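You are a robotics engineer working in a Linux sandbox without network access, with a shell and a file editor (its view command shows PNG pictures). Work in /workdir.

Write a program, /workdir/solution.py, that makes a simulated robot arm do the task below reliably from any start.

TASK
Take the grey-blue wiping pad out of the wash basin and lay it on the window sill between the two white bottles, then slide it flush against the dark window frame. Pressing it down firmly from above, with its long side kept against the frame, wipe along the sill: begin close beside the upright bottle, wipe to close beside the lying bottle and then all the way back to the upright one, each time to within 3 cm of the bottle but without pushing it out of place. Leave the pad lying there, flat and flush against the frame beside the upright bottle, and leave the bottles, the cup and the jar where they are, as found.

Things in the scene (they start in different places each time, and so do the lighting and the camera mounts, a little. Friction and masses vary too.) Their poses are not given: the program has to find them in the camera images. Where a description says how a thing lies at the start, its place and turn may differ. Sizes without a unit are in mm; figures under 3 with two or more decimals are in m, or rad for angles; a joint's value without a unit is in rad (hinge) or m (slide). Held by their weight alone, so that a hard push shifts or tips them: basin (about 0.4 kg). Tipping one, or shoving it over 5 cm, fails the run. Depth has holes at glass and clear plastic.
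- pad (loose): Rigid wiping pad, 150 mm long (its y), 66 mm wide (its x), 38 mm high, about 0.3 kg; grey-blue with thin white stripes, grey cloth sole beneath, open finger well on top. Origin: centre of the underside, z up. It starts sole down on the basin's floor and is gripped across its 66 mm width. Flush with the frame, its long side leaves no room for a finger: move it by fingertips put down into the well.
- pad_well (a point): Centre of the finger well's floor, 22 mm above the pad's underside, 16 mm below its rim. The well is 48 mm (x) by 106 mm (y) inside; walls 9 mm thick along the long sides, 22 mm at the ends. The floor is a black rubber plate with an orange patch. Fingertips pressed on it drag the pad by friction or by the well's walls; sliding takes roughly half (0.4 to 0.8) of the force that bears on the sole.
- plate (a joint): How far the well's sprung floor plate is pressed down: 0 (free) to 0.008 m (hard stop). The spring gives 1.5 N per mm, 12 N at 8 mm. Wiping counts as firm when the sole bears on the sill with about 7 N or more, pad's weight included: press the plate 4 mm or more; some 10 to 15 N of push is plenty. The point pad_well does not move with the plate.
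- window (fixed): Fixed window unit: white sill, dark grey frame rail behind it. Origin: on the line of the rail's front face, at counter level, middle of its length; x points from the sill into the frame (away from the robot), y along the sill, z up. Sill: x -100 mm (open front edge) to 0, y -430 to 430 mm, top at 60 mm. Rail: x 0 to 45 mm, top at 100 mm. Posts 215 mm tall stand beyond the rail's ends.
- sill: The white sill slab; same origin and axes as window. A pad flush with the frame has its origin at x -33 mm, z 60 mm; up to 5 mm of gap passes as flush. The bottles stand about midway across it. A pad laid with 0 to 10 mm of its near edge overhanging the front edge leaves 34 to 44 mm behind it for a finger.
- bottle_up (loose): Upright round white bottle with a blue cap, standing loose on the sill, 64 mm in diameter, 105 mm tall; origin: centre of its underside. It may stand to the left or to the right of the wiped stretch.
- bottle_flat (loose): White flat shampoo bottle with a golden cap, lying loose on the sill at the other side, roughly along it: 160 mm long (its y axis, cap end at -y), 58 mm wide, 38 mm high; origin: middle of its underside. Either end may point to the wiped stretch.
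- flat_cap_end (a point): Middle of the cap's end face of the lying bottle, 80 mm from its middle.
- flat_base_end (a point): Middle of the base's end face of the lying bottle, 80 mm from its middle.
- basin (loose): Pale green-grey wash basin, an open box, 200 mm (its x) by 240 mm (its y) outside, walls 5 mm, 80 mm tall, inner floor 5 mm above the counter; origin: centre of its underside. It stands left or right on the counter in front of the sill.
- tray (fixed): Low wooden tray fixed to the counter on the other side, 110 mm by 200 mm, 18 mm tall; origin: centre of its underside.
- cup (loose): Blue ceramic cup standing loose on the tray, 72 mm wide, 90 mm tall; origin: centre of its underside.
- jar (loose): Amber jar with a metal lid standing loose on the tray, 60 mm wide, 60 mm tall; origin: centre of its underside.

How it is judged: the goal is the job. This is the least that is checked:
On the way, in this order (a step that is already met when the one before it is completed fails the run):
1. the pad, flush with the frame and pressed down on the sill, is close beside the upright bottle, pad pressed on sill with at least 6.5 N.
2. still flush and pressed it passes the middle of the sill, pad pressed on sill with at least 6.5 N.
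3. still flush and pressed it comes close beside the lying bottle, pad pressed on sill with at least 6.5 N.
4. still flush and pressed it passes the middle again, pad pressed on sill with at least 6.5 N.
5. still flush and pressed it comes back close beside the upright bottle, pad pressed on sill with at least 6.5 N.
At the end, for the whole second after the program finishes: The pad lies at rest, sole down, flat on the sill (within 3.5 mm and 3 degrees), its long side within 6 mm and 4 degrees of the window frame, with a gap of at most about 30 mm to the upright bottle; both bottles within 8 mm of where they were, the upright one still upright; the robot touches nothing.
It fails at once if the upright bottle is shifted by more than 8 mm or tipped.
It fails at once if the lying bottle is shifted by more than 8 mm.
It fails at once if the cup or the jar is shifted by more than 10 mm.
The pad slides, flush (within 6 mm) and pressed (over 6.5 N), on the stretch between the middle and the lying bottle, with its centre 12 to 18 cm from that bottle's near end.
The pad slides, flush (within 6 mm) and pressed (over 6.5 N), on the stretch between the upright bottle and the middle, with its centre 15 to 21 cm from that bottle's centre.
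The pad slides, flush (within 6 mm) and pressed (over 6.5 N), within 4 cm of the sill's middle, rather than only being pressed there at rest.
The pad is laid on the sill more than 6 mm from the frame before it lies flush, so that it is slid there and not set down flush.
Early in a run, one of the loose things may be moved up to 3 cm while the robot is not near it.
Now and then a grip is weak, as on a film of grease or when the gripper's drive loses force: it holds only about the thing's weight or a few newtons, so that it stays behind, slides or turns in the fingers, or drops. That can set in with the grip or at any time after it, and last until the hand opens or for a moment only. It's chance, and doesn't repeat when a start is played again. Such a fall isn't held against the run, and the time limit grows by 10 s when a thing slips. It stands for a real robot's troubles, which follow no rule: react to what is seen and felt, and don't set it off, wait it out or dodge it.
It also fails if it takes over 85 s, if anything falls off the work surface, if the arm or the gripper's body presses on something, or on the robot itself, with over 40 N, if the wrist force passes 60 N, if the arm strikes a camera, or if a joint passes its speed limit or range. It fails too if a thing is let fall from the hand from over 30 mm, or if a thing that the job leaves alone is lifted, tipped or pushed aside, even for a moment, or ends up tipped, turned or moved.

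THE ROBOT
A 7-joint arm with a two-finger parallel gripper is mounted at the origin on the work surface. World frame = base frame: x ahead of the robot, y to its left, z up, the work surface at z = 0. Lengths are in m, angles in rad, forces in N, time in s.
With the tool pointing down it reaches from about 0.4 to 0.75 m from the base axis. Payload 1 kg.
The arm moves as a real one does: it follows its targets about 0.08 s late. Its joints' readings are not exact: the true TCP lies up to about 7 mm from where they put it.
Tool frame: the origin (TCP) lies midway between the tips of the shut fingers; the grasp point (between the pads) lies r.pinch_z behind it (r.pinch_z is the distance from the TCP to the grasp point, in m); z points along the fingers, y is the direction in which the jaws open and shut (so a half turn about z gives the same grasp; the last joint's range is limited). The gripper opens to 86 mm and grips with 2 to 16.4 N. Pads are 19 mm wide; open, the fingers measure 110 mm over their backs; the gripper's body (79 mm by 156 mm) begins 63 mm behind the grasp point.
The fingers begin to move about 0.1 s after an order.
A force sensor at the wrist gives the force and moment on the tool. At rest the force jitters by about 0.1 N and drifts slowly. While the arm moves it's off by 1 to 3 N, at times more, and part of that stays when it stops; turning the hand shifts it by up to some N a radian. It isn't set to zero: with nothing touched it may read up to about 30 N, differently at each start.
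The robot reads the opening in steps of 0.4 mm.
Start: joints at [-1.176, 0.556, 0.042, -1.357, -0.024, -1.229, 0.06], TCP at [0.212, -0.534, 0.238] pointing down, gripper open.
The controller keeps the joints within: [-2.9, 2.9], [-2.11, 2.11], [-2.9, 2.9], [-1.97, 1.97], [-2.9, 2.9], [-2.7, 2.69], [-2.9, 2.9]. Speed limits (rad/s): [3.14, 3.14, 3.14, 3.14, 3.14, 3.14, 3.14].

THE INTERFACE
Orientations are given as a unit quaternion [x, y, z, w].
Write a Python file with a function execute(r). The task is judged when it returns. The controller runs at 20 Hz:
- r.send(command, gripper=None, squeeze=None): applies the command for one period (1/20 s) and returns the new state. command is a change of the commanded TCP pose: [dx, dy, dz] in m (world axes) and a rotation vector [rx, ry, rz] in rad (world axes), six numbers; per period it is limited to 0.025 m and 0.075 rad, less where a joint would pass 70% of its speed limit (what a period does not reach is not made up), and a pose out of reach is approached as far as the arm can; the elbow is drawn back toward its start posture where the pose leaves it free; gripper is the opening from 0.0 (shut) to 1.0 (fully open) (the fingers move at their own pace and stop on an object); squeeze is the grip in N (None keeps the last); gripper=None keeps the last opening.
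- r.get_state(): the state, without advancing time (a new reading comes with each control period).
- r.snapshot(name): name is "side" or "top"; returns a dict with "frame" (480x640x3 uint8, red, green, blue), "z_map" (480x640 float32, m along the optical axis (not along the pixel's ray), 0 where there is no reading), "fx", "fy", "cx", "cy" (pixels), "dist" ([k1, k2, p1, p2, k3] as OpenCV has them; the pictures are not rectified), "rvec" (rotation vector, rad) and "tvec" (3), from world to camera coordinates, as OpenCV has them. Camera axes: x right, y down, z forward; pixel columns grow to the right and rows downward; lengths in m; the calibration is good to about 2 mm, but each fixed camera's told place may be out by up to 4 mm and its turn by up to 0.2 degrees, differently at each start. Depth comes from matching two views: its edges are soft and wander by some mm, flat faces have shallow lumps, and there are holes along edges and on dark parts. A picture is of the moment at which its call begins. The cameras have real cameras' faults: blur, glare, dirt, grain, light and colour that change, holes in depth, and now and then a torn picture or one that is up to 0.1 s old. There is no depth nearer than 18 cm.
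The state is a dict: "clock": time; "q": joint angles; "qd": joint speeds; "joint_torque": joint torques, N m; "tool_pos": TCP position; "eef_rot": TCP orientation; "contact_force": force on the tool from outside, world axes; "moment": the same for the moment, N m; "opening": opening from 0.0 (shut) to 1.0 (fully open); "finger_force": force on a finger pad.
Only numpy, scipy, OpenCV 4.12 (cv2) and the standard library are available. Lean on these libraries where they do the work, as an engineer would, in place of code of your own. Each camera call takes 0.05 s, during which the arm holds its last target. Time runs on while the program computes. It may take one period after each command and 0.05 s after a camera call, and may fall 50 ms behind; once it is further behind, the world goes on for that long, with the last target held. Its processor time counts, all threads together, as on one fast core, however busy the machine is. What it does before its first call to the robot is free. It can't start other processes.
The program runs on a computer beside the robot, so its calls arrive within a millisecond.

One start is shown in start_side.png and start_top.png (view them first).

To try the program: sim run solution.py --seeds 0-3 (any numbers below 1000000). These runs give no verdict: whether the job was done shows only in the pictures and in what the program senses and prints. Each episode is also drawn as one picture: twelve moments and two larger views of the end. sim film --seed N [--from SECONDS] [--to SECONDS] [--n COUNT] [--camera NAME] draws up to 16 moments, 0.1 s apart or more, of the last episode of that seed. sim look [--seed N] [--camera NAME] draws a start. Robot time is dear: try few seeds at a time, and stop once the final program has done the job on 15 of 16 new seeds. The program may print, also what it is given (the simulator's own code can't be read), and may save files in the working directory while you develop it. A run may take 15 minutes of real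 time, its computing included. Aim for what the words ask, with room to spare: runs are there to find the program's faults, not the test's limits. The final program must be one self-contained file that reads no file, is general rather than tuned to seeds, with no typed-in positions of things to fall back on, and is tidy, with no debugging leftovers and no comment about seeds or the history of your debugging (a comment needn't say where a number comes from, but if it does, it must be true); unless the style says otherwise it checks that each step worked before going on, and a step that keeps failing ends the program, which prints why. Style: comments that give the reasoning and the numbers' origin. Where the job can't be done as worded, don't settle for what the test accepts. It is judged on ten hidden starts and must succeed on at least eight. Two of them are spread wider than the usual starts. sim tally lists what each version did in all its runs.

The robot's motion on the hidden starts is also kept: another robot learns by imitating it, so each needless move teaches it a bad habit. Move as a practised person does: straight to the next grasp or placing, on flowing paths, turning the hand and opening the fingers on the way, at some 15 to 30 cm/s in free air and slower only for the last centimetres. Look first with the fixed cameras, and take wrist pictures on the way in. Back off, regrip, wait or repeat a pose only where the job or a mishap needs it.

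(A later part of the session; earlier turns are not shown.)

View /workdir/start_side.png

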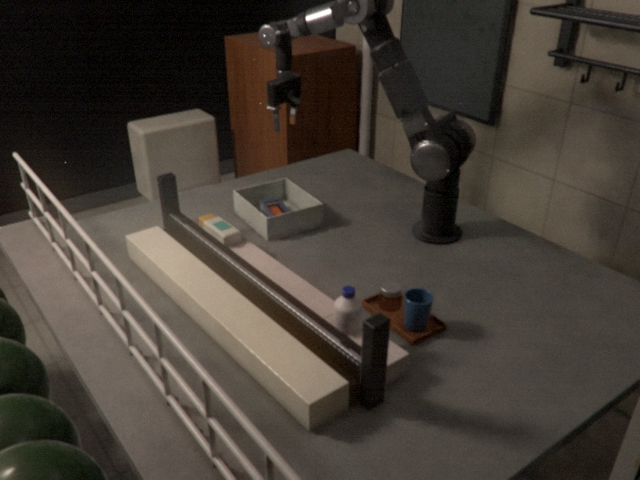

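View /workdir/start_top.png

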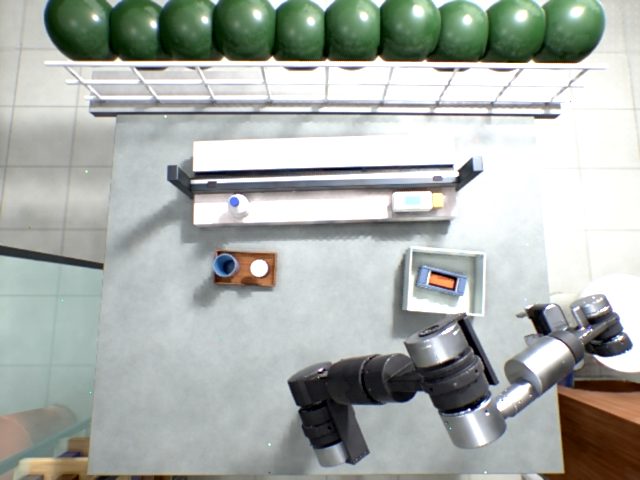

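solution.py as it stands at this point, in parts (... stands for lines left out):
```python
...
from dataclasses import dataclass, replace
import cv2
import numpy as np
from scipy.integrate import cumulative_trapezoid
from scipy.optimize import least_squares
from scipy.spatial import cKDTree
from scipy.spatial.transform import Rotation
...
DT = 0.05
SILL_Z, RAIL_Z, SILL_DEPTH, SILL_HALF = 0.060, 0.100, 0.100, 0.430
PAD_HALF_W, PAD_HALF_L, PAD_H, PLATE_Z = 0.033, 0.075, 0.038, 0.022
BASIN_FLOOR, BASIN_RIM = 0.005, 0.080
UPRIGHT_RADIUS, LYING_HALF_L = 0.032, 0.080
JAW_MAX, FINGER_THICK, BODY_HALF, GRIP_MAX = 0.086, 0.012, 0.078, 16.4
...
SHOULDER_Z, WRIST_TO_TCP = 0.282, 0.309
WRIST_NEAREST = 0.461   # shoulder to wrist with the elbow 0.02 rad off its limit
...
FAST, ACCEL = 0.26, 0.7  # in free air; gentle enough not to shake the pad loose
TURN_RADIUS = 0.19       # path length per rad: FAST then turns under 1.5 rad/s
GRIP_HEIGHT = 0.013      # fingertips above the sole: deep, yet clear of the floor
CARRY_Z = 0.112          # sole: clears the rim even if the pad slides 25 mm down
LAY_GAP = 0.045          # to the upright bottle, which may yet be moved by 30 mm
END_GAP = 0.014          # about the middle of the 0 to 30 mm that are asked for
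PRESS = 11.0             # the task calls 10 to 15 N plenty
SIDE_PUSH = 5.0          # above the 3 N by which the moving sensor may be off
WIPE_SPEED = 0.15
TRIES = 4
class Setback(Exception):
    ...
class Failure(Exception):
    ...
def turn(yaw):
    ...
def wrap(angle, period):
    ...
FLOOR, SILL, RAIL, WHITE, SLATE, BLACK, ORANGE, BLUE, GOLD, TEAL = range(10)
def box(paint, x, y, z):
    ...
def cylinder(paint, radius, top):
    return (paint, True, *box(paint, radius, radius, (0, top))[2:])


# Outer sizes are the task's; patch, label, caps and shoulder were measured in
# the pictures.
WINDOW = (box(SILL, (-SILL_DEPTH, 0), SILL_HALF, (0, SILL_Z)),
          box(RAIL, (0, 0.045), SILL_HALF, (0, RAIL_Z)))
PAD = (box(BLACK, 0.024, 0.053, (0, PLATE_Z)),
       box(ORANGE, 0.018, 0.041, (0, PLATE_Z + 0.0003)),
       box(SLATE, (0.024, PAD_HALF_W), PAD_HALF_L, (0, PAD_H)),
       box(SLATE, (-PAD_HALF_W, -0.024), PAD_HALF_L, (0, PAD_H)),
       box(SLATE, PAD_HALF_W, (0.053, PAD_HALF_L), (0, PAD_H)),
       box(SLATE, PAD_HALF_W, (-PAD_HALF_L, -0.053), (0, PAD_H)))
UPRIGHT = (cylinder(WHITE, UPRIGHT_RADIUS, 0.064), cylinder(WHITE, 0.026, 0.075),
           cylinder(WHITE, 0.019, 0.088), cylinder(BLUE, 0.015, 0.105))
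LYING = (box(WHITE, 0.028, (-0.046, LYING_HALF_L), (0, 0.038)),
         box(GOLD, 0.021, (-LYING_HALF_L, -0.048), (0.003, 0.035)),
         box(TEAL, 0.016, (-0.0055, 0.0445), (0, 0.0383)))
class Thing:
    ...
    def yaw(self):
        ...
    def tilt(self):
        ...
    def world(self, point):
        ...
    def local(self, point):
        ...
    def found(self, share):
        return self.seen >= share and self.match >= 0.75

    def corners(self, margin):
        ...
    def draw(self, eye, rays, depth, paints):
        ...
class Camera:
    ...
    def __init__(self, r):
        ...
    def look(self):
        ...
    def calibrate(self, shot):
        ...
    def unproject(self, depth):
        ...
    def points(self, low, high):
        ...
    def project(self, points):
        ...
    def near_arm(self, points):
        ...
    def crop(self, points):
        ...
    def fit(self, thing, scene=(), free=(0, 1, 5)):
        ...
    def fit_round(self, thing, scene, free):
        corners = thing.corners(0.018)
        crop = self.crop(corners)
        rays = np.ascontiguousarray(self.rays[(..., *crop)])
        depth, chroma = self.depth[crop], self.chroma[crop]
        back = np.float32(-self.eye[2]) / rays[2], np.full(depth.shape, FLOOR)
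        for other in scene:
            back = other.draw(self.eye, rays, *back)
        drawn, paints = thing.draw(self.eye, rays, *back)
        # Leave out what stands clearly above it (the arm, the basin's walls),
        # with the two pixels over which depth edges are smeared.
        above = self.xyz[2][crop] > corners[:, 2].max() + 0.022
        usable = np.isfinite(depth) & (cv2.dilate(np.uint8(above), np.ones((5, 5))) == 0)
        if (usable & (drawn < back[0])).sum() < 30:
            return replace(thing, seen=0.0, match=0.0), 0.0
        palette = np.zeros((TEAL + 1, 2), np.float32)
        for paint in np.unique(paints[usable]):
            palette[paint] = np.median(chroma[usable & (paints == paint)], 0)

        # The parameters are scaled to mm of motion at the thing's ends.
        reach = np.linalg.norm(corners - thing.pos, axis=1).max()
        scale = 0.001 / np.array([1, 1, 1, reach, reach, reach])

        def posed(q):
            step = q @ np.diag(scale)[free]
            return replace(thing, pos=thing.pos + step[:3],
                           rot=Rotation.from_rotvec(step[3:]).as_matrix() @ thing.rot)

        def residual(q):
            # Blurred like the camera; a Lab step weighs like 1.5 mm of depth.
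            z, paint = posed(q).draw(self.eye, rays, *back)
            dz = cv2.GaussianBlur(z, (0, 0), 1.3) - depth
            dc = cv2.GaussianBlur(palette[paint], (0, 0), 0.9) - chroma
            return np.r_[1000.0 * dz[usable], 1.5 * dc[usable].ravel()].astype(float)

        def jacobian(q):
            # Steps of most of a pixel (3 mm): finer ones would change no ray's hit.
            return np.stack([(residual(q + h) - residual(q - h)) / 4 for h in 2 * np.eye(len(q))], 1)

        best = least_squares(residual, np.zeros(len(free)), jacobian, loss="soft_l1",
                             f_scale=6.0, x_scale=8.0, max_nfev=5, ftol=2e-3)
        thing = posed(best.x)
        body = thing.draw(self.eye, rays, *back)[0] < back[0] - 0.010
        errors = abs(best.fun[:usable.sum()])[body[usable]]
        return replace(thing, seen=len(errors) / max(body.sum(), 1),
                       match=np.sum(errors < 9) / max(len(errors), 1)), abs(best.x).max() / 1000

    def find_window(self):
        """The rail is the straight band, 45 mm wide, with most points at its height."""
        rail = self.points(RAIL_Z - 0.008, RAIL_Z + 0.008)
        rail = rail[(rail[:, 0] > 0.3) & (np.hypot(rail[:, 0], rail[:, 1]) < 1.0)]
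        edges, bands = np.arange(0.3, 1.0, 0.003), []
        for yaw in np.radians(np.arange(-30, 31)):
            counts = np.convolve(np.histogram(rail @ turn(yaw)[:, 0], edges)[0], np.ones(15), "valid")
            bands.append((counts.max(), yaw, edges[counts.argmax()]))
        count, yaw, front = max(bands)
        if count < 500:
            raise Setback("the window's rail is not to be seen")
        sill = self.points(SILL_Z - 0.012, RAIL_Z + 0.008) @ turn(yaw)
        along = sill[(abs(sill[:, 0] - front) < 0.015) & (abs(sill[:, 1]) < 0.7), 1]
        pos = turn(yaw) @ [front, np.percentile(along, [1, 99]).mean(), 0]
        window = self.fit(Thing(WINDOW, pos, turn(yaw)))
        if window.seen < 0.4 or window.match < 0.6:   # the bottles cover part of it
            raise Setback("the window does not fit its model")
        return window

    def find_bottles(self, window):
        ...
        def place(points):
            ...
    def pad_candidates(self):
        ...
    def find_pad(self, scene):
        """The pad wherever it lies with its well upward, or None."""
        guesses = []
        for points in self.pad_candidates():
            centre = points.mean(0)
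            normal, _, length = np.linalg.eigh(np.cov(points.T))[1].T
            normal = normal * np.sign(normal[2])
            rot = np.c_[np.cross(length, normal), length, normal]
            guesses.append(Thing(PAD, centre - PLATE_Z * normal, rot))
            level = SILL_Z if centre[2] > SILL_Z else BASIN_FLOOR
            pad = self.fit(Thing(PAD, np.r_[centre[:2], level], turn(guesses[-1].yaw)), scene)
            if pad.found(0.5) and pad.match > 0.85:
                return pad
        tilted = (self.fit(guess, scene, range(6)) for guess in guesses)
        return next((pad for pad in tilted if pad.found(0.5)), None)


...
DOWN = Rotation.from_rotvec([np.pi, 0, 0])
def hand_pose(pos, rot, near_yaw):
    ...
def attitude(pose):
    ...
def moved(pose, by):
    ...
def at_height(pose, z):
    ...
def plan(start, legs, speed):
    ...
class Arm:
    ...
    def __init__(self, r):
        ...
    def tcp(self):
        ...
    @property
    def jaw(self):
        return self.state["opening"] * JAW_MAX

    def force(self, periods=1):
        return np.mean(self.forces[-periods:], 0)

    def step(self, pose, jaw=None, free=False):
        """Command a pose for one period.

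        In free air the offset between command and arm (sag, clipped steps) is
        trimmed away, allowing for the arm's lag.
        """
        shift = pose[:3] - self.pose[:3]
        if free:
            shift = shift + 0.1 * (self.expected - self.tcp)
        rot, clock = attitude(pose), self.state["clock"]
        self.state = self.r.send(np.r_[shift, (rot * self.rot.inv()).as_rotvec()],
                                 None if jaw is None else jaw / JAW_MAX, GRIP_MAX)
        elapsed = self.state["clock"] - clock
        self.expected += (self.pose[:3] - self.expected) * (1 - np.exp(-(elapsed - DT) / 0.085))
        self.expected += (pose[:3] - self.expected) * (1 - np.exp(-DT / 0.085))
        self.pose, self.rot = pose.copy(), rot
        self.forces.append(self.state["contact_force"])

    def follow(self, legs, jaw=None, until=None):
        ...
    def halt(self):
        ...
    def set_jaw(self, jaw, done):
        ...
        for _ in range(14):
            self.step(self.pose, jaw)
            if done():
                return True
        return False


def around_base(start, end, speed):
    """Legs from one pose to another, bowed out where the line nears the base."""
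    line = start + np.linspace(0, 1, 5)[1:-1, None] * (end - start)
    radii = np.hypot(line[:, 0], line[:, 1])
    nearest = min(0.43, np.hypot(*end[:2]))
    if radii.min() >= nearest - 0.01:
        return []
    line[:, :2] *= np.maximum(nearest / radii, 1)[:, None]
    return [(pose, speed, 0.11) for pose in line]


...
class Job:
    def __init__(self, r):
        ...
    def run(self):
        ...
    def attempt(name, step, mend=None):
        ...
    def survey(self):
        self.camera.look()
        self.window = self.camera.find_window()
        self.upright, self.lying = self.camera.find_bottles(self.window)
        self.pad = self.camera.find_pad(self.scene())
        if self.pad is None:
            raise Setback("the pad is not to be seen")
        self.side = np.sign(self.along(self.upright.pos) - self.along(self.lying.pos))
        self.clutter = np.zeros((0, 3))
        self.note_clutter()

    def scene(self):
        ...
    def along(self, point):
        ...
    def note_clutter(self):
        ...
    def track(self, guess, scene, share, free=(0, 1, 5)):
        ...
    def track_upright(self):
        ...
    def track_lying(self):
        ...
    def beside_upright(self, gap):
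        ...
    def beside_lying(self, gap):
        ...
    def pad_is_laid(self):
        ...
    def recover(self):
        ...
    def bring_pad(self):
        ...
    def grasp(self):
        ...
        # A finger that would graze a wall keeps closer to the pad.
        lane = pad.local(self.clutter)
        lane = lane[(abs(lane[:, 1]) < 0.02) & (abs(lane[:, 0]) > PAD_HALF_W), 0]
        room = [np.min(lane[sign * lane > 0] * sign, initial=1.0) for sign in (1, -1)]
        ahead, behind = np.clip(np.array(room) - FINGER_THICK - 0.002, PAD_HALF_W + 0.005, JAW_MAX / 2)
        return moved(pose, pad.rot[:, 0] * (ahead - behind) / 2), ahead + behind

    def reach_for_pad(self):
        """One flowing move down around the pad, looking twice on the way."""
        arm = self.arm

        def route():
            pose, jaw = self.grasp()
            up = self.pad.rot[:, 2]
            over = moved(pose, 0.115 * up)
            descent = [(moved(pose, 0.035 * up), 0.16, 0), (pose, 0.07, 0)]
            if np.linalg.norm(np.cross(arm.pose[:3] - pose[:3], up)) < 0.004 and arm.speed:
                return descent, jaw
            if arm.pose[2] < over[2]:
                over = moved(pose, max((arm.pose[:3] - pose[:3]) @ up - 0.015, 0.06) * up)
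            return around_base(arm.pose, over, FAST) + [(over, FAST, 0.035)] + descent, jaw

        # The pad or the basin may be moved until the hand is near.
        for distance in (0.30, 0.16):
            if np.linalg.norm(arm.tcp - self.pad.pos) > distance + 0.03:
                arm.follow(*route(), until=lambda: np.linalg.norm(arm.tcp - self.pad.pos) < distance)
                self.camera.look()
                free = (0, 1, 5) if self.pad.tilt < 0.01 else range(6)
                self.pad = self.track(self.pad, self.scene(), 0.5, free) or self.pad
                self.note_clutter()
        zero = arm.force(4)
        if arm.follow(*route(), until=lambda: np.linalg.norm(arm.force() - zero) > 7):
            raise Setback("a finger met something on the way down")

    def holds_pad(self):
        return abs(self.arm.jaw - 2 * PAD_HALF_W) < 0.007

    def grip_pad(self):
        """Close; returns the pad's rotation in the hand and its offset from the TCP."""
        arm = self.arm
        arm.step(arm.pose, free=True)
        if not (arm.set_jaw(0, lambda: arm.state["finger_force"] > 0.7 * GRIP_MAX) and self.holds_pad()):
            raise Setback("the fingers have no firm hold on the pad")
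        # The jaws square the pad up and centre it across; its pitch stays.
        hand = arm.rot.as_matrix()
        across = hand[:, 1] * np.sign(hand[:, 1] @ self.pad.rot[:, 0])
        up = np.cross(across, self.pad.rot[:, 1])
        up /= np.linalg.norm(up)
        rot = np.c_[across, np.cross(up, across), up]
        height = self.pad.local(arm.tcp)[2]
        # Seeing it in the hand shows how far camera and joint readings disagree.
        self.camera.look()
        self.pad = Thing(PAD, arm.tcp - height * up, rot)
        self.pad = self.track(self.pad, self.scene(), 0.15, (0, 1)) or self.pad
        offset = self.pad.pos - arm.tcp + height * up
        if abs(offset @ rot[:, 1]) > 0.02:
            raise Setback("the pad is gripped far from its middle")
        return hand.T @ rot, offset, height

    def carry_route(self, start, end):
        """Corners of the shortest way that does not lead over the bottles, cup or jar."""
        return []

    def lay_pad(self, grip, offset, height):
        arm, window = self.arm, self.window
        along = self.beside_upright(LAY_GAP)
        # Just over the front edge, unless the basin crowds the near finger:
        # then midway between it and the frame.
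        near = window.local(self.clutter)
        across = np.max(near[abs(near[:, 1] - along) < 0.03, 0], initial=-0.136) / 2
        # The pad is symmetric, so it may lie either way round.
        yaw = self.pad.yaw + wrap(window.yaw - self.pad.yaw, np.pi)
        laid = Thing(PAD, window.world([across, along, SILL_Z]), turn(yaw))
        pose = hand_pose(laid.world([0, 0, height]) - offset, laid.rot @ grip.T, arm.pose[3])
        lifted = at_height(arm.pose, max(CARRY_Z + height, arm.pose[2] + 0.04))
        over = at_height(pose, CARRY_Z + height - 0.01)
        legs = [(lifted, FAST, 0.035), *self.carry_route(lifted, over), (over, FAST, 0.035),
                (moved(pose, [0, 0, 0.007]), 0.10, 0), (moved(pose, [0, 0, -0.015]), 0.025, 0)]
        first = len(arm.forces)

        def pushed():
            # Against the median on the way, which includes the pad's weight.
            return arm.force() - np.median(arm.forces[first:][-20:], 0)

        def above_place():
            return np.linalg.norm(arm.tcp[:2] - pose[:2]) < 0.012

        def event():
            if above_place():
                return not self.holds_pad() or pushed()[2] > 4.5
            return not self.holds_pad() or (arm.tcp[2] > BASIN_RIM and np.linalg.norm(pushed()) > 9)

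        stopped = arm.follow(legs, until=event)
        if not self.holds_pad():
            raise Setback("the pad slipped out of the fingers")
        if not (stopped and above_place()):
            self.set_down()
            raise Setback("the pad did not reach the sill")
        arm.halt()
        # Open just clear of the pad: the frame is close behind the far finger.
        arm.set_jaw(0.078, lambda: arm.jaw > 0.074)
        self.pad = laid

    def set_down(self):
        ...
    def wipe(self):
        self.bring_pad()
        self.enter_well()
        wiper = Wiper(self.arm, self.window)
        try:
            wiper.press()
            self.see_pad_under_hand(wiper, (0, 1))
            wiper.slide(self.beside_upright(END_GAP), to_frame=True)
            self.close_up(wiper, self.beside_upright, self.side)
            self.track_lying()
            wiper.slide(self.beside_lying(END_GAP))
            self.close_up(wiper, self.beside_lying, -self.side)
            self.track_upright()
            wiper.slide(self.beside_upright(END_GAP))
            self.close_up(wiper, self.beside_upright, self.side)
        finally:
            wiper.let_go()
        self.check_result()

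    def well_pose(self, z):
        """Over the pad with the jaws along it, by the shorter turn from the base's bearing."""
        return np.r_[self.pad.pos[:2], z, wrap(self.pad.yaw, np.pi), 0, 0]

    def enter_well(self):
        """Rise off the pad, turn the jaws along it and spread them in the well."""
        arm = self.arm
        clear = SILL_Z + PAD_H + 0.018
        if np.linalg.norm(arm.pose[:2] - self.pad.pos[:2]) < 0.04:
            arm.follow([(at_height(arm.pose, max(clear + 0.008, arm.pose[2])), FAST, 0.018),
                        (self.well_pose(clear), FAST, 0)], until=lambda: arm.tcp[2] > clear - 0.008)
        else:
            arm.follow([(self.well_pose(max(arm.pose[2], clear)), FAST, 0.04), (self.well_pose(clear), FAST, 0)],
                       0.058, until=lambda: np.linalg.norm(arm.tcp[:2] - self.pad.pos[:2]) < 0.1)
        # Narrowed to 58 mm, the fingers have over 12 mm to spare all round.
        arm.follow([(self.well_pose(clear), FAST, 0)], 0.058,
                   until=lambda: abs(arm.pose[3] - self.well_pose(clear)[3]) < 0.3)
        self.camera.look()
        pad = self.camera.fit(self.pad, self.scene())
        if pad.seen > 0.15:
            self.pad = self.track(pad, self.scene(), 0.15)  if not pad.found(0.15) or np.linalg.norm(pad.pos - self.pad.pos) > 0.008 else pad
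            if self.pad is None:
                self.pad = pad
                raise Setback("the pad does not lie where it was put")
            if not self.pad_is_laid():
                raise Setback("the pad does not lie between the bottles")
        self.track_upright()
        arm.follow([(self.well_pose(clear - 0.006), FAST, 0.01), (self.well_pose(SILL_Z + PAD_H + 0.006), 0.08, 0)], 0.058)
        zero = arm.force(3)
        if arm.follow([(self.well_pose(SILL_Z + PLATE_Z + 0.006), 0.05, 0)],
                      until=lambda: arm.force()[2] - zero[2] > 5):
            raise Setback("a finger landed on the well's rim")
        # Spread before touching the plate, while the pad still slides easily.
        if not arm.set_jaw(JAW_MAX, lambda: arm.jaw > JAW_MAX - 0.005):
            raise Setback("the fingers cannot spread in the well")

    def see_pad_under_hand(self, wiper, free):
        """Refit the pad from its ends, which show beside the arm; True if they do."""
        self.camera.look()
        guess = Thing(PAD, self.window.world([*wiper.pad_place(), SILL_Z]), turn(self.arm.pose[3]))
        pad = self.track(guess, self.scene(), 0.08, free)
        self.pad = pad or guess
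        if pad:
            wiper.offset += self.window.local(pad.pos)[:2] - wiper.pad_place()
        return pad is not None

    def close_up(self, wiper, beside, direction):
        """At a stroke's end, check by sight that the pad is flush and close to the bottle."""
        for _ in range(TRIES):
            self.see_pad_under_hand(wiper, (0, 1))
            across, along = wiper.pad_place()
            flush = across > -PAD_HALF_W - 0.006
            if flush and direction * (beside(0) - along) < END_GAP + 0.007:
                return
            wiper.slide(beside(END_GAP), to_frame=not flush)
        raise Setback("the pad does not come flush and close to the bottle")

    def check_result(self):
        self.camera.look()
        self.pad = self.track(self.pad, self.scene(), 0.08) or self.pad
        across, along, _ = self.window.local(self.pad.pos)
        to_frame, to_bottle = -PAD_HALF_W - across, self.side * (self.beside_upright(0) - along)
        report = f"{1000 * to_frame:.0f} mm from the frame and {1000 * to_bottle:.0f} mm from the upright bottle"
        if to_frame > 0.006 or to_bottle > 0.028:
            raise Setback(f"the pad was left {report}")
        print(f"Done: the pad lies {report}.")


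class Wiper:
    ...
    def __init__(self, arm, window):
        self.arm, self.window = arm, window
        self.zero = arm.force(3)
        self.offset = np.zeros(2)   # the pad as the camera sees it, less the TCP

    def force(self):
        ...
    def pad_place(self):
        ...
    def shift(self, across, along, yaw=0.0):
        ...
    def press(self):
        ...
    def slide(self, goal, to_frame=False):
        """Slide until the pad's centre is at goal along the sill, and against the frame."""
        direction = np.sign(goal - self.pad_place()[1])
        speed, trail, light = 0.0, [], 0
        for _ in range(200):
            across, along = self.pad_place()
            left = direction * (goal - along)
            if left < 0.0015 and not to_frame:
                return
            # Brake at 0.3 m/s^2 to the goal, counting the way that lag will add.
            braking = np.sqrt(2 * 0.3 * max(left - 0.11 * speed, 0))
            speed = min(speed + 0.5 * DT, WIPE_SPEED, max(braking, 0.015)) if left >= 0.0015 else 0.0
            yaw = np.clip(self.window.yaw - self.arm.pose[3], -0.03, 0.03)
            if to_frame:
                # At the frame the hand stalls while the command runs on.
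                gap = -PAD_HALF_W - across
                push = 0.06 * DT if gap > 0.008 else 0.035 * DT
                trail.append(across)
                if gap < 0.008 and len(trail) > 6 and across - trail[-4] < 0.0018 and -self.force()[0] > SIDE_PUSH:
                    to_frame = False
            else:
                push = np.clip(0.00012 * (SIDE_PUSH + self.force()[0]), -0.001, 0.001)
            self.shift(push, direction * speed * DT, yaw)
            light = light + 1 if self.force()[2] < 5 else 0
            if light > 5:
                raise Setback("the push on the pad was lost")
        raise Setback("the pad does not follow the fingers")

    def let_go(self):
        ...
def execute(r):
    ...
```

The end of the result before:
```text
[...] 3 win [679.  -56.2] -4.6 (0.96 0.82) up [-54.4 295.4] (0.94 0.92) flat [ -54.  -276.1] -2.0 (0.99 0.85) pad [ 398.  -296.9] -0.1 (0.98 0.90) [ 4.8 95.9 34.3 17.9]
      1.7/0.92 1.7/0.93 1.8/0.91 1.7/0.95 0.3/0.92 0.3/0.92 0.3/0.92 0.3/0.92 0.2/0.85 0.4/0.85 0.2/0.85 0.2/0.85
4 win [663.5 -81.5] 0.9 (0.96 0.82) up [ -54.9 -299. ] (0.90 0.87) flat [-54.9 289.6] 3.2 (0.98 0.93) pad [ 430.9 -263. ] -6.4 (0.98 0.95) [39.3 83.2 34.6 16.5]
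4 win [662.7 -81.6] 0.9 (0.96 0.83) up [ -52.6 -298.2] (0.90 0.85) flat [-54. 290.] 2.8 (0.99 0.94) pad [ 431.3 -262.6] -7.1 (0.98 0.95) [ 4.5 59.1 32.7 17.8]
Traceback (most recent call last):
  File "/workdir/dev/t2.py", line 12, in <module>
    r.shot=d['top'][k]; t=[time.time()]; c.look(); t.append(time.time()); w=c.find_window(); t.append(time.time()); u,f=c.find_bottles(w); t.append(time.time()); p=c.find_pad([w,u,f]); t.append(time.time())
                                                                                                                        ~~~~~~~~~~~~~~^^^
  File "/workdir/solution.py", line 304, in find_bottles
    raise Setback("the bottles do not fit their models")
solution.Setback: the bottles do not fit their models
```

```bash
cd /workdir; python3 - <<'E'
s=open('/workdir/solution.py').read()
s=s.replace('''PAD = (box(BLACK''','''BEHIND_RAIL = (box(RAIL, (0.02, 0.2), SILL_HALF, (0, SILL_Z)),)
PAD = (box(BLACK''')
s=s.replace("self.fit(Thing(WINDOW, pos, turn(yaw)))","self.fit(Thing(WINDOW, pos, turn(yaw)), [Thing(BEHIND_RAIL, pos, turn(yaw))])")
s=s.replace("errors < 9)","errors < 12)").replace("self.match >= 0.75","self.match >= 0.72").replace("pad.match > 0.85","pad.match > 0.88")
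open('/workdir/solution.py','w').write(s)
E
OMP_NUM_THREADS=1 python3 dev/t2.py
```

```text
0 win [650.1  -0.9] 4.1 (0.96 0.88) up [ -47.1 -290.4] (0.97 0.96) flat [-50.  291.4] 0.5 (1.00 0.95) pad [ 374.2 -383.4] -17.6 (0.99 0.99) [149.9  76.9  39.1  22.2]
0 win [651.1  -1.2] 4.1 (0.96 0.88) up [ -48.8 -290.1] (0.98 0.98) flat [-51.3 291.9] 1.1 (0.99 0.97) pad [ 374.2 -383.5] -18.0 (0.99 0.99) [ 4.7 51.2 37.2 17.6]
0 win [650.9  -1.7] 4.0 (0.96 0.89) up [ -49.1 -289.3] (0.97 0.98) flat [-51.1 292.3] 1.0 (0.99 0.92) pad [ 374.4 -383.5] -17.8 (0.99 0.99) [ 4.8 45.4 36.7 17.1]
      0.0/0.99 0.1/0.99 0.1/0.99 0.0/0.99 0.1/0.99 0.0/0.98 0.0/0.98 0.0/0.98 0.1/0.93 0.1/0.93 0.1/0.92 0.1/0.93
1 win [665.7   9.3] -3.4 (0.96 0.89) up [-52.5 276.2] (0.99 0.94) flat [ -50.7 -309.8] 3.6 (0.99 0.88) pad [ 381.6 -179.9] -13.9 (0.98 0.98) [ 36.2 110.1  42.7  18.3]
1 win [665.5   8.6] -3.5 (0.96 0.89) up [-52.1 277.5] (0.98 0.92) flat [ -50.3 -309.2] 3.1 (0.99 0.92) pad [ 381.3 -180.2] -14.0 (0.98 0.98) [ 4.9 90.8 38.2 18.8]
1 win [665.3   9. ] -3.5 (0.96 0.89) up [-52.2 277.8] (0.97 0.92) flat [ -50.2 -309.6] 3.2 (0.99 0.94) pad [ 381.6 -180. ] -13.8 (0.99 0.99) [ 4.  87.7 37.8 20.6]
      0.1/0.99 0.3/1.00 0.1/0.99 0.1/0.99 0.3/0.91 0.2/0.92 0.4/0.93 0.1/0.93 0.6/0.93 0.5/0.93 0.2/0.94 0.1/0.94
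2 win [661.9 -46.2] -4.2 (0.96 0.89) up [-53.  305.5] (0.98 0.96) flat [ -54.  -288.6] -5.2 (0.99 0.92) pad [330.6 369.1] 19.2 (1.00 0.99) [38.8 41.4 42.4 28.2]
2 win [662.  -45.4] -4.3 (0.96 0.89) up [-55.4 304.2] (0.99 0.97) flat [ -55.1 -290.1] -4.2 (0.99 0.96) pad [330.  369.8] 20.1 (0.99 0.99) [ 4.6 43.7 34.3 18.8]
2 win [661.8 -45.5] -4.2 (0.97 0.89) up [-53.3 303.7] (0.95 0.89) flat [ -54.5 -289.6] -3.5 (0.99 0.95) pad [330.3 369.8] 19.8 (1.00 1.00) [ 4.7 75.1 32.5 17.4]
      0.3/1.00 0.1/1.00 0.0/1.00 0.2/1.00 0.1/0.88 0.1/0.88 0.1/0.88 0.1/0.88 0.2/0.95 0.2/0.96 0.4/0.96 0.4/0.96
3 win [675.7 -55.9] -4.5 (0.96 0.90) up [-52.2 294.8] (0.94 0.91) flat [ -50.7 -275.9] -2.1 (1.00 0.96) pad [ 398.2 -295.3] 0.3 (0.99 0.98) [ 39.  103.8  37.7  23.9]
3 win [675.8 -57.5] -4.5 (0.96 0.89) up [-51.5 296.3] (0.93 0.91) flat [ -50.7 -274.1] -2.5 (1.00 0.97) pad [ 398.2 -294.4] -1.2 (0.98 0.98) [ 3.7 78.5 35.1 18.5]
3 win [675.6 -55.9] -4.5 (0.96 0.90) up [-51.2 295.5] (0.94 0.96) flat [ -50.9 -276.1] -2.0 (0.99 0.92) pad [ 398.  -296.9] -0.1 (0.98 0.96) [ 4.8 99.6 34.7 17.2]
      1.7/0.97 1.7/0.98 1.8/0.97 1.7/0.99 0.1/0.96 0.3/0.97 0.2/0.97 0.2/0.97 0.3/0.92 0.1/0.93 0.4/0.92 0.3/0.92
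4 win [660.1 -81.6] 0.8 (0.96 0.89) up [ -51.1 -299.1] (0.91 0.94) flat [-52.4 288.8] 1.5 (0.98 0.96) pad [ 430.9 -263. ] -6.4 (0.98 0.98) [35.4 51.5 30.2 15.4]
4 win [659.6 -81.8] 0.9 (0.96 0.89) up [ -49.9 -298.2] (0.90 0.89) flat [-50.9 290.2] 2.9 (0.99 0.98) pad [ 431.3 -262.6] -7.1 (0.98 0.99) [ 5.4 68.4 39.3 17.7]
4 win [659.4 -82.8] 0.8 (0.96 0.89) up [ -50.4 -297.6] (0.89 0.77) flat [-51.  290.6] 3.5 (0.98 0.98) pad [ 431.3 -263.3] -6.4 (0.99 0.98) [ 3.4 38.8 37.8 18.8]
      0.5/0.98 0.4/0.98 0.5/0.98 0.6/0.99 0.1/0.77 0.2/0.77 0.1/0.77 0.1/0.78 0.6/0.97 0.2/0.99 0.7/0.97 0.1/0.98
5 win [672.2 -34. ] -2.1 (0.96 0.89) up [ -55.1 -275.2] (0.98 0.89) flat [-47.5 274.9] 0.3 (0.99 0.94) pad [361.1 342.3] -16.3 (0.99 0.99) [39.4 47.6 32.  24.2]
5 win [672.  -32.6] -2.1 (0.96 0.88) up [ -55.7 -276.6] (0.98 0.96) flat [-48.2 273.5] -0.0 (0.99 0.94) pad [361.4 342.3] -16.2 (0.99 1.00) [ 5.2 79.5 26.6 19.2]
5 win [672.3 -32.7] -2.1 (0.96 0.89) up [ -57.7 -276.8] (0.95 0.85) flat [-48.1 273.4] -0.3 (0.98 0.95) pad [361.4 343. ] -16.5 (0.98 1.00) [ 4.7 65.7 31.5 20.5]
      0.2/1.00 0.1/1.00 0.1/1.00 0.2/1.00 0.3/0.85 0.2/0.85 0.2/0.85 0.3/0.85 0.4/0.96 0.3/0.96 0.4/0.96 0.4/0.96
6 win [655.4  26.6] -3.8 (0.95 0.90) up [-48.7 290.3] (0.97 0.97) flat [ -55.5 -306.1] 2.6 (0.99 0.93) pad [ 418.  -182.3] 0.3 (0.98 0.98) [49.4 79.7 40.7 21.6]
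6 win [655.6  25.6] -3.9 (0.96 0.90) up [-49.2 290.6] (0.98 0.96) flat [ -55.5 -305.4] 2.2 (0.99 0.88) pad [ 417.1 -182.2] -1.2 (0.97 0.96) [ 5.9 52.  38.5 18.1]
6 win [655.4  26.5] -3.8 (0.95 0.90) up [-48.4 290.1] (0.97 0.95) flat [ -55.3 -306.2] 3.3 (0.99 0.93) pad [ 417.  -182.6] -1.0 (0.97 0.96) [ 4.6 47.4 35.1 18.7]
      1.1/0.95 1.2/0.94 1.0/0.95 0.7/0.95 0.2/0.96 0.2/0.96 0.1/0.95 0.1/0.95 1.1/0.94 0.5/0.94 0.6/0.93 0.1/0.94
7 win [644.5 -38.9] -3.9 (0.96 0.89) up [-51.5 261.7] (0.97 0.90) flat [ -53.6 -259.6] 181.4 (1.00 0.90) pad [ 394.9 -330.5] -23.2 (0.98 0.98) [35.8 90.8 38.2 20.3]
7 win [644.5 -38.7] -3.9 (0.97 0.89) up [-51.3 262.7] (0.91 0.93) flat [ -53.9 -259.9] 181.1 (1.00 0.88) pad [ 395.  -330.2] -23.8 (0.98 0.97) [ 4.  88.8 32.6 21. ]
7 win [644.7 -37.6] -3.9 (0.96 0.88) up [-52.  261.6] (0.95 0.85) flat [ -53.8 -261. ] 181.4 (0.99 0.93) pad [ 395.3 -330.5] -24.7 (0.97 0.96) [ 8.1 46.6 34.3 29.1]
      0.1/0.96 0.2/0.96 0.2/0.96 0.1/0.96 0.5/0.86 0.5/0.86 0.4/0.86 0.5/0.85 0.2/0.93 0.2/0.95 0.1/0.94 0.2/0.93
8 win [629.3 -59.7] -0.9 (0.95 0.90) up [-48.4 300.5] (0.90 0.90) flat [ -56.7 -278. ] -178.1 (0.99 0.94) pad [396.5 253.3] -8.6 (0.99 0.98) [42.9 66.4 32.8 25.7]
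8 win [629.6 -59.8] -0.9 (0.95 0.89) up [-49.5 300.7] (0.89 0.86) flat [ -56.7 -277.8] -176.6 (0.99 0.95) pad [396.8 252.7] -8.9 (0.99 0.99) [ 5.1 41.2 33.2 17.5]
8 win [629.5 -59.4] -0.9 (0.95 0.89) up [-49.  299.4] (0.90 0.87) flat [ -55.1 -278.4] -176.8 (0.99 0.94) pad [396.8 253.1] -9.0 (0.97 0.99) [ 4.7 40.7 29.2 18.9]
      0.4/0.99 0.1/0.99 0.3/0.99 0.2/0.99 0.3/0.87 0.4/0.87 0.5/0.88 0.1/0.87 0.4/0.94 0.3/0.94 0.3/0.94 0.4/0.94
9 win [680.3  -4.1] 2.5 (0.96 0.89) up [-51.1 309.2] (0.94 0.85) flat [ -58.4 -297.3] 1.3 (0.99 0.96) pad [426.  359.3] -14.4 (0.99 0.99) [36.9 88.6 30.6 17. ]
9 win [680.3  -4.5] 2.4 (0.96 0.89) up [-51.4 308.6] (0.98 0.87) flat [ -59.  -296.6] 1.6 (0.99 0.94) pad [426.1 359.4] -14.3 (0.99 0.99) [ 4.9 76.8 24.8 18.6]
9 win [680.5  -3.9] 2.5 (0.96 0.89) up [-51.6 308.5] (0.96 0.87) flat [ -58.  -295.6] -0.4 (0.99 0.97) pad [425.6 358.8] -14.9 (0.99 0.99) [ 4.2 75.9 31.3 18.8]
      0.0/0.99 0.0/0.99 0.2/1.00 0.1/1.00 0.2/0.89 0.4/0.86 0.2/0.88 0.2/0.88 1.1/0.98 0.6/0.98 0.1/0.97 1.0/0.97
10 win [674.   12.2] -2.3 (0.96 0.89) up [-52.1 285.9] (0.94 0.98) flat [ -51.9 -287.5] -3.2 (0.99 0.94) pad [ 393.8 -199.2] 38.4 (0.99 0.99) [34.6 44.6 32.  23.9]
10 win [674.2  11.9] -2.4 (0.96 0.89) up [-52.8 286.9] (0.95 0.94) flat [ -51.3 -287.5] -3.2 (0.99 0.95) pad [ 393.6 -199.4] 38.7 (0.98 0.99) [ 5.4 84.2 34.9 19.3]
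10 win [674.1  11.3] -2.4 (0.96 0.90) up [-52.4 287.8] (0.93 0.97) flat [ -51.6 -286.8] -3.5 (0.99 0.93) pad [ 393.9 -199.1] 39.0 (0.95 0.99) [ 5.  80.6 38.3 24.3]
      0.1/0.99 0.0/0.99 0.0/0.99 0.0/0.99 0.1/0.97 0.3/0.98 0.1/0.97 0.3/0.98 0.1/0.93 0.2/0.93 0.1/0.93 0.1/0.93
11 win [657.9  92.4] 2.6 (0.96 0.90) up [-53.2 283.3] (0.94 0.95) flat [ -52.2 -283.1] -0.3 (0.99 0.94) pad [328.1 276. ] -5.7 (0.98 0.99) [51.6 68.6 31.8 23.7]
11 win [657.6  91.2] 2.6 (0.96 0.90) up [-54.1 282.8] (0.97 0.93) flat [ -52.1 -281.1] -1.5 (0.99 0.98) pad [328.3 276.2] -4.9 (0.96 0.99) [ 5.5 71.8 31.2 30.7]
11 win [657.7  89.9] 2.6 (0.96 0.90) up [-53.2 283.8] (0.97 0.99) flat [ -52.2 -280.8] -1.5 (0.99 0.95) pad [328.4 275.7] -5.9 (0.99 0.99) [ 4.6 60.  34.1 22.3]
      0.0/0.99 0.1/0.99 0.0/0.99 0.1/0.99 0.2/0.99 0.0/0.99 0.1/0.99 0.2/0.99 0.2/0.95 0.1/0.95 0.7/0.96 1.4/0.94
above [-233.2 -178.1] [-0.6  4. ] -10.0 (0.35 0.96) 19 [1.1 4.7] -8.1 (0.36 0.97) 18 [-0.8  3.5] -10.0 (0.34 0.95) 26
grasp [-228.  -178.2] [5.5 3.9] -7.3 (0.17 0.96) 17 [5.2 5.9] -7.3 (0.18 0.97) 5 [5.  3.5] -7.3 (0.17 0.95) 19
lifted [-228.3 -175.8] [4.8 5.1] -7.3 (0.22 0.94) 17 [4.8 5.3] -7.3 (0.22 0.93) 8 [4.7 4.9] -7.3 (0.22 0.95) 18
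carry [ -63.2 -150.8] [3.9 4.2] 0.0 (0.20 0.89) 18 [3.5 4.4] 0.0 (0.20 0.90) 8 [4.6 4.3] 0.0 (0.20 0.88) 18
placed [ -62.3 -152. ] [4.7 3. ] 0.0 (0.18 0.99) 16 [5.3 3.1] 0.0 (0.19 0.96) 8 [4.8 3.2] 0.0 (0.19 1.00) 14
up [ -62.7 -152.7] [9.1 3. ] 3.2 (0.24 0.95) 19 [6.7 3.1] 1.1 (0.25 0.95) 11 [5.  2.6] -0.5 (0.25 0.94) 21
turned [ -59.1 -152.6] [6.1 4.1] 1.1 (0.29 0.99) 17 [6.2 4.7] 1.3 (0.29 0.99) 10 [7.7 4.2] 2.9 (0.28 0.98) 19
spread [ -59.  -159.6] [ 5.5 -6.3] 0.0 (0.11 0.99) 15 [ 5.6 -6.4] 0.0 (0.11 0.98) 17 [ 5.7 -6.9] 0.0 (0.10 0.97) 15
flush [ -31.5 -164.4] [ 1.2 -6.1] 0.0 (0.09 0.91) 15 [ 0.9 -5.8] 0.0 (0.10 0.90) 15 [ 1.8 -7.2] 0.0 (0.09 0.92) 13
mid [-32.2 -24.3] [-5.6 -6. ] 0.0 (0.18 0.98) 12 [-5.5 -5.8] 0.0 (0.18 0.98) 21 [-5.9 -7.2] 0.0 (0.19 0.98) 10
flat [-33.1  90.4] [-6.4 -5. ] 0.0 (0.23 1.00) 16 [-6.1 -4. ] 0.0 (0.23 1.00) 16 [-6.6 -6.2] 0.0 (0.23 1.00) 6
back [ -30.2 -180.1] [-7.4 -7.8] 0.0 (0.09 0.91) 14 [-8.2 -7. ] 0.0 (0.11 0.95) 13 [-6.4 -8.3] 0.0 (0.09 0.94) 7
end [ -28.7 -179.1] [-11.1  -4.1] 1.3 (0.24 0.97) 25 [-11.2  -3.7] -0.4 (0.24 0.96) 19 [-9.5 -4.4] 3.3 (0.25 0.97) 17
flush -0.11 -0.00 | flush -0.13 -0.00 | flush 0.00 0.02 | flush 0.18 0.20 | flush -0.35 -0.05 | wipe 0.01 0.37 | wipe 0.33 0.46 | wipe 0.50 0.51 | wipe 0.28 0.52 | wipe 0.47 0.55 | wipe 0.62 0.60 | back 0.79 0.44 | back 0.34 0.04 | back -0.15 -0.09 | back -0.15 -0.07 | back -0.15 -0.03 | back -0.15 -0.04 |
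```

```bash
cd /workdir; python3 - <<'E'
s=open('/workdir/solution.py').read()
def rep(a,b):
    global s
    assert s.count(a)==1,a
    s=s.replace(a,b)
def between(a,b,new):
    global s
    i=s.index(a); j=s.index(b,i); s=s[:i]+new+s[j:]
between("    def reach_for_pad","    def holds_pad",'''    def reach_for_pad(self):
        """One flowing move down around the pad, with a last look on the way."""
        arm = self.arm

        def route():
            pose, jaw = self.grasp()
            up = self.pad.rot[:, 2]
            over = moved(pose, 0.115 * up)
            # Slow from just above the pad's top, where a finger could land on it.
            return around_base(arm.pose, over) + [
                (over, FAST, 0.035), (moved(pose, 0.035 * up), 0.16, 0), (pose, 0.07, 0)], jaw

        def distance():
            return np.linalg.norm(arm.tcp - self.pad.pos)

        # The pad, the basin or a bottle may be moved until the hand is near.
        if distance() > 0.22:
            arm.follow(*route(), until=lambda: distance() < 0.18)
            self.camera.look()
            pad = self.track(self.pad, self.scene(), 0.15)
            # A partly hidden pad fits less well: believe only a real shift.
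            if pad and (pad.seen > 0.8 or np.linalg.norm(pad.pos - self.pad.pos) > 0.006):
                self.pad = pad
            self.note_clutter()
        zero = arm.force(4)
        if arm.follow(*route(), until=lambda: np.linalg.norm(arm.force() - zero) > 7):
            raise Setback("a finger met something on the way down")

''')
rep("def around_base(start, end, speed):","def around_base(start, end):")
rep("(pose, speed, 0.11)","(pose, FAST, 0.11)")
rep("        arm.step(arm.pose, free=True)\n","")
rep('''        return hand.T @ rot, offset, height
''','''        self.track_upright()
        return hand.T @ rot, offset, height
''')
between("    def carry_route","    def lay_pad",'''    def carry_route(self, start, end):
        """Legs of the shortest curve that keeps the pad off the bottles, cup and jar.

        It stays 30 mm to their side, so that even a dropped pad misses them.
        """
        ring = [turn(a)[:, 0] * UPRIGHT_RADIUS for a in np.linspace(0, 2 * np.pi, 16)]
        slab = [[x, y, 0] for x in (-0.029, 0.029) for y in np.linspace(-LYING_HALF_L, LYING_HALF_L, 9)]
        on_tray = self.clutter[np.linalg.norm(self.clutter - self.basin_spot, axis=1) > 0.22]
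        obstacles = cKDTree(np.r_[self.upright.world(ring), self.lying.world(slab), on_tray[::5]][:, :2])
        # Quadratic curves: the straight one, and others drawn toward points
        # over and before the sill.
        pulls = np.tile((start + end) / 2, (46, 1))
        pulls[1:, :2] = self.window.world([[x, y, 0] for x in np.linspace(-0.27, -0.07, 5)
                                           for y in np.linspace(-0.24, 0.24, 9)])[:, :2]
        u = np.linspace(0, 1, 13)[:, None]
        curves = (1 - u) ** 2 * start + 2 * u * (1 - u) * pulls[:, None] + u ** 2 * end
        # Three discs of radius 47 mm cover the pad; its length is the tool's x.
        length = np.stack([np.cos(curves[..., 3]), np.sin(curves[..., 3])], -1)
        room = np.min([obstacles.query(curves[..., :2] + k * length)[0] for k in (-0.042, 0, 0.042)], 0) - 0.047
        cost = (np.linalg.norm(np.diff(curves[..., :2], axis=1), axis=2).sum(1)
                + 3 * np.maximum(0.03 - room, 0).sum(1))
        best = cost.argmin()
        return [(pose, FAST, 0.05) for pose in curves[best, 3:-1:3]] if best else []

''')
rep('''        self.clutter = np.zeros((0, 3))
''','''        self.basin_spot = self.pad.pos   # no part of the basin is 0.22 m from here
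        self.clutter = np.zeros((0, 3))
''')
between("    def well_pose","    def see_pad_under_hand",'''    def over_well(self, z):
        """The hand over the pad's middle with the jaws along it."""
        return np.r_[self.pad.pos[:2], z, wrap(self.pad.yaw, np.pi), 0, 0]

    def enter_well(self):
        """Rise off the pad, turn the jaws along it and spread them in the well."""
        arm = self.arm
        rim = SILL_Z + PAD_H
        hover = rim + 0.018
        narrow = 0.058   # leaves the fingers 12 mm or more to spare all round

        def way():
            if arm.pose[2] > hover + 0.03:   # after a look from aside: come in over the bottles
                return [(self.over_well(arm.pose[2]), FAST, 0.04), (self.over_well(hover), FAST, 0)]
            return [(at_height(arm.pose, max(hover, arm.pose[2])), FAST, 0.012), (self.over_well(hover), FAST, 0)]

        if arm.tcp[2] < rim + 0.006:
            arm.follow(way(), until=lambda: arm.tcp[2] > rim + 0.006)
        arm.follow(way()[-2 if arm.pose[2] > hover + 0.03 else -1:], narrow)
        self.confirm_laid()
        zero = arm.force(2)
        if arm.follow([(self.over_well(rim + 0.008), 0.10, 0), (self.over_well(SILL_Z + PLATE_Z + 0.007), 0.06, 0)],
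                      until=lambda: arm.force()[2] - zero[2] > 5):
            raise Setback("a finger landed on the well's rim")
        # Spread before touching the plate, while the pad still slides easily.
        if not arm.set_jaw(JAW_MAX, lambda: arm.jaw > JAW_MAX - 0.012):
            raise Setback("the fingers cannot spread in the well")

    def confirm_laid(self):
        """Check the pad's place, as far as it shows beside the arm."""
        self.camera.look()
        if self.camera.fit(self.pad, self.scene(), (0, 1)).seen < 0.12:
            return
        pad = self.track(self.pad, self.scene(), 0.12)
        if pad is None:
            raise Setback("the pad does not lie where it was put")
        # One end alone gives its turn to some 3 degrees; the jaws did better.
        if abs(wrap(pad.yaw - self.pad.yaw, np.pi)) < 0.1:
            pad = self.camera.fit(replace(pad, rot=self.pad.rot), self.scene(), (0, 1))
        self.pad = pad
        self.track_upright()
        if not self.pad_is_laid():
            raise Setback("the pad does not lie between the bottles")

''')
between("    def see_pad_under_hand","    def check_result",'''    def see_pad_under_hand(self, wiper):
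        """Refit the pad from its ends, which show beside the arm; True if they do."""
        self.camera.look()
        guess = Thing(PAD, self.window.world([*wiper.pad_place(), SILL_Z]), turn(self.arm.pose[3]))
        pad = self.track(guess, self.scene(), 0.07, (0, 1))
        self.pad = pad or guess
        wiper.offset += self.window.local(self.pad.pos)[:2] - wiper.pad_place()
        return pad is not None

    def close_up(self, wiper, beside, direction):
        """At a stroke's end, check by sight that the pad is flush and close to the bottle."""
        for _ in range(TRIES):
            seen = self.see_pad_under_hand(wiper)
            across, along = wiper.pad_place()
            off_frame = seen and across < -PAD_HALF_W - 0.006
            if not off_frame and direction * (beside(0) - along) < END_GAP + 0.007:
                return
            wiper.slide(beside(END_GAP), to_frame=off_frame)
        raise Setback("the pad does not come flush and close to the bottle")

''')
rep("self.see_pad_under_hand(wiper, (0, 1))","self.see_pad_under_hand(wiper)")
rep('''self.pad = self.track(self.pad, self.scene(), 0.08) or self.pad
''','''self.pad = self.track(self.pad, self.scene(), 0.07, (0, 1)) or self.pad
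''')
rep('''        self.zero = arm.force(3)
''','''        self.zero, self.zero_twist = arm.force(4), arm.twist()
''')
rep('''    def step(self, pose, jaw=None, free=False):''','''    def twist(self):
        """The moment about the tool's own axis, positive upward."""
        return -Rotation.from_quat(self.state["eef_rot"]).inv().apply(self.state["moment"])[2]

    def step(self, pose, jaw=None, free=False):''')
rep('''            yaw = np.clip(self.window.yaw - self.arm.pose[3], -0.03, 0.03)
            if to_frame:
''','''            askew = self.arm.pose[3] - self.window.yaw
            if to_frame:
                yaw = np.clip(-askew, -0.04, 0.04)
''')
rep('''-self.force()[0] > SIDE_PUSH:
                    to_frame = False
            else:
''','''-self.force()[0] > SIDE_PUSH:
                    to_frame = False
            else:
                # Yield to the twist of a leading corner (the wrist takes 55 N m/rad).
                yaw = np.clip(askew + 0.003 * (self.arm.twist() - self.zero_twist), -0.06, 0.06) - askew
''')
open('/workdir/solution.py','w').write(s)
E
cat > dev/wrap.py <<'E'

# ---------------- development wrapper ----------------
import pickle, os, sys, time
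_execute=execute
class _Log:
    def __init__(s,r): s.r=r; s.log=[]; s.shots=[]; s.pinch_z=r.pinch_z
    def tag(s):
        f=sys._getframe(2); n=[]
        while f: n.append(f.f_code.co_name); f=f.f_back
        return next((x for x in n if x not in('step','follow','shift','look','set_jaw','halt','track')),'')
    def get_state(s): return s.r.get_state()
    def send(s,c,g=None,q=None):
        if HOOK: g=HOOK(s,g)
        st=s.r.send(c,g,q); s.log.append((s.tag(),np.array(c),g,st)); return st
    def snapshot(s,n):
        x=s.r.snapshot(n); s.shots.append((s.tag(),s.log[-1][3] if s.log else None,x)); return x
HOOK=None
def execute(r):
    L=_Log(r); job=Job(L); np.set_printoptions(precision=1,suppress=True,linewidth=200)
    name='data/run_%d_%d.pkl'%(time.time()%1e6,os.getpid())
    tr=job.track; notes=[]
    def track(g,sc,sh,free=(0,1,5)):
        t=tr(g,sc,sh,free); k={id(PAD):'pad',id(UPRIGHT):'up',id(LYING):'ly'}[id(g.solids)]
        notes.append('%.1f %s %s'%(job.arm.state['clock'],k,'None' if t is None else '%s d%s %.2f/%.2f'%(job.window.local(t.pos)[:2]*1e3,(t.pos-g.pos)[:2]*1e3,t.seen,t.match))); return t
    job.track=track
    try:
        try: job.run()
        except Failure as f: print('Stopped',f)
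        n=len(L.log); print(name,'t=%.1f'%job.arm.state['clock'],'pad0',job.basin_spot[:2]*1e3); print(' | '.join(notes))
        W=[(st['contact_force'],st) for t,_,_,st in L.log if t=='slide']
        if W: print('slide: press(2*ff) min %.1f max %.1f'%(2*min(s['finger_force'] for _,s in W),2*max(s['finger_force'] for _,s in W)),'q4 min %.3f'%min(st['q'][3] for *_,st in L.log),'q7 max %.2f'%max(abs(st['q'][6]) for *_,st in L.log))
        a=job.arm; u0,l0=job.upright,job.lying
        if a.pose[2]>.13:
            a.follow([(at_height(a.pose,.21),.3,.03),(np.r_[.45,-.12*job.side,.23,a.pose[3:]],.3,0)]); c=job.camera; c.look(); w=job.window
            p=c.fit(job.pad,job.scene()); u=c.fit(u0,[w,p],(0,1)); l=c.fit(l0,[w,p]); job.upright=u
            print('CLEAR VIEW: frame gap %.1f bottle gap %.1f yaw %.1f seen %.2f match %.2f; up moved %s; lying moved %s %.2f'%(-1e3*(PAD_HALF_W+w.local(p.pos)[0]),1e3*job.side*(job.beside_upright(0)-job.along(p.pos)),np.degrees(wrap(p.yaw-w.yaw,np.pi)),p.seen,p.match,(u.pos-u0.pos)[:2]*1e3,(l.pos-l0.pos)[:2]*1e3,l.seen))
    finally: pickle.dump((L.log,L.shots,job.window.pos,job.window.rot),open(name,'wb'))
E
cat > dev/mk.sh <<'E'
cat solution.py dev/wrap.py > dev/logged.py
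E
cat > dev/trace.py <<'E'
import pickle,numpy as np,sys
from scipy.spatial.transform import Rotation
np.set_printoptions(linewidth=250,precision=1,suppress=True)
log,shots,wp,wr=pickle.load(open(sys.argv[1],'rb')); a,b,k=float(sys.argv[2]),float(sys.argv[3]),int(sys.argv[4])
f0=log[0][3]['contact_force']
for i,(t,c,g,s) in enumerate(log):
    if i==0 or not a<=s['clock']<=b or (i%k and t==log[i-1][0]): continue
    M=Rotation.from_quat(s['eef_rot']).as_matrix(); p=log[i-1][3]
    print('%5.2f %-9.9s'%(s['clock'],t),(s['tool_pos']-wp)@wr*1000,'v%3.0f'%(1e3*np.linalg.norm(s['tool_pos']-p['tool_pos'])/(s['clock']-p['clock'])),'yaw %.1f'%np.degrees(np.arctan2(M[1,0],M[0,0])-np.arctan2(wr[1,0],wr[0,0])),'tilt %.0f'%np.degrees(np.arccos(-M[2,2])),'F',(s['contact_force']-f0)@wr,'o %.0f ff %.1f'%(s['opening']*86,s['finger_force']))
E
sh dev/mk.sh; sim run dev/logged.py --seeds 20-21
```

```text
seed 20: ran (22.96 s, 0.21 s of it while the program computed)
  peaks (forces smoothed over 0.04 s; joint_speed as a share of its limit): {'wrist_N': 22.72, 'joint_speed': 0.4}
  printed:
    Done: the pad lies 1 mm from the frame and 10 mm from the upright bottle.
    data/run_220741_7814.pkl t=19.3 pad0 [376.2 363.9]
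    4.2 pad None | 6.0 pad [-298.6  316.8] d[7.2 2.6] 0.27/0.98 | 6.0 up [-50.6 289.6] d[1.6 0.2] 0.97/0.74 | 10.8 pad [-65.9 136.1] d[ 2.1 -1.5] 0.34/0.93 | 10.8 up [-49.5 287.7] d[ 1.2 -1.9] 0.43/0.94 | 12.2 pad [-66.2 135.5] d[0. 0.] 0.19/0.98 | 13.1 pad [-31.3 165.7] d[-0.5 -1.5] 0.27/0.95 | 13.1 ly [ -54.8 -311.3] d[-0.3  0.1] 1.00/0.94 | 15.7 pad [ -29.9 -145.9] d[-0.4 -4.9] 0.14/0.93 | 15.7 up [-50.  289.6] d[-0.5  1.9] 0.94/0.85 | 18.4 pad [-34.6 169.7] d[-5.2  2.2] 0.28/0.98 | 19.3 pad [-33.5 173.1] d[1.1 3.4] 0.45/0.97
    slide: press(2*ff) min 7.8 max 20.2 q4 min -1.955 q7 max 1.19
    CLEAR VIEW: frame gap 0.8 bottle gap 10.1 yaw 2.4 seen 0.99 match 1.00; up moved [-1.3 -0.8]; lying moved [0. 0.] 0.84
seed 21: ran (12.59 s, 0.19 s of it while the program computed)
  peaks (forces smoothed over 0.04 s; joint_speed as a share of its limit): {'wrist_N': 39.5, 'joint_speed': 0.26}
  printed:
    laying the pad on the sill: a finger met something on the way down
    laying the pad on the sill: a finger met something on the way down
    laying the pad on the sill: a finger met something on the way down
    laying the pad on the sill: a finger met something on the way down
    Stopped laying the pad on the sill failed 4 times
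    data/run_220741_7813.pkl t=11.3 pad0 [295.8 315.5]
    4.2 pad None | 6.4 pad [-278.8  244.8] d[1.5 0.2] 0.49/0.97 | 8.4 pad [-278.8  244.8] d[0. 0.] 0.47/0.96 | 10.3 pad [-278.8  244.8] d[0. 0.] 0.48/0.95
seed 20 drawn, picture: /workdir/pics/film_15_20.png
seed 21 drawn, picture: /workdir/pics/film_15_21.png
2 run
```

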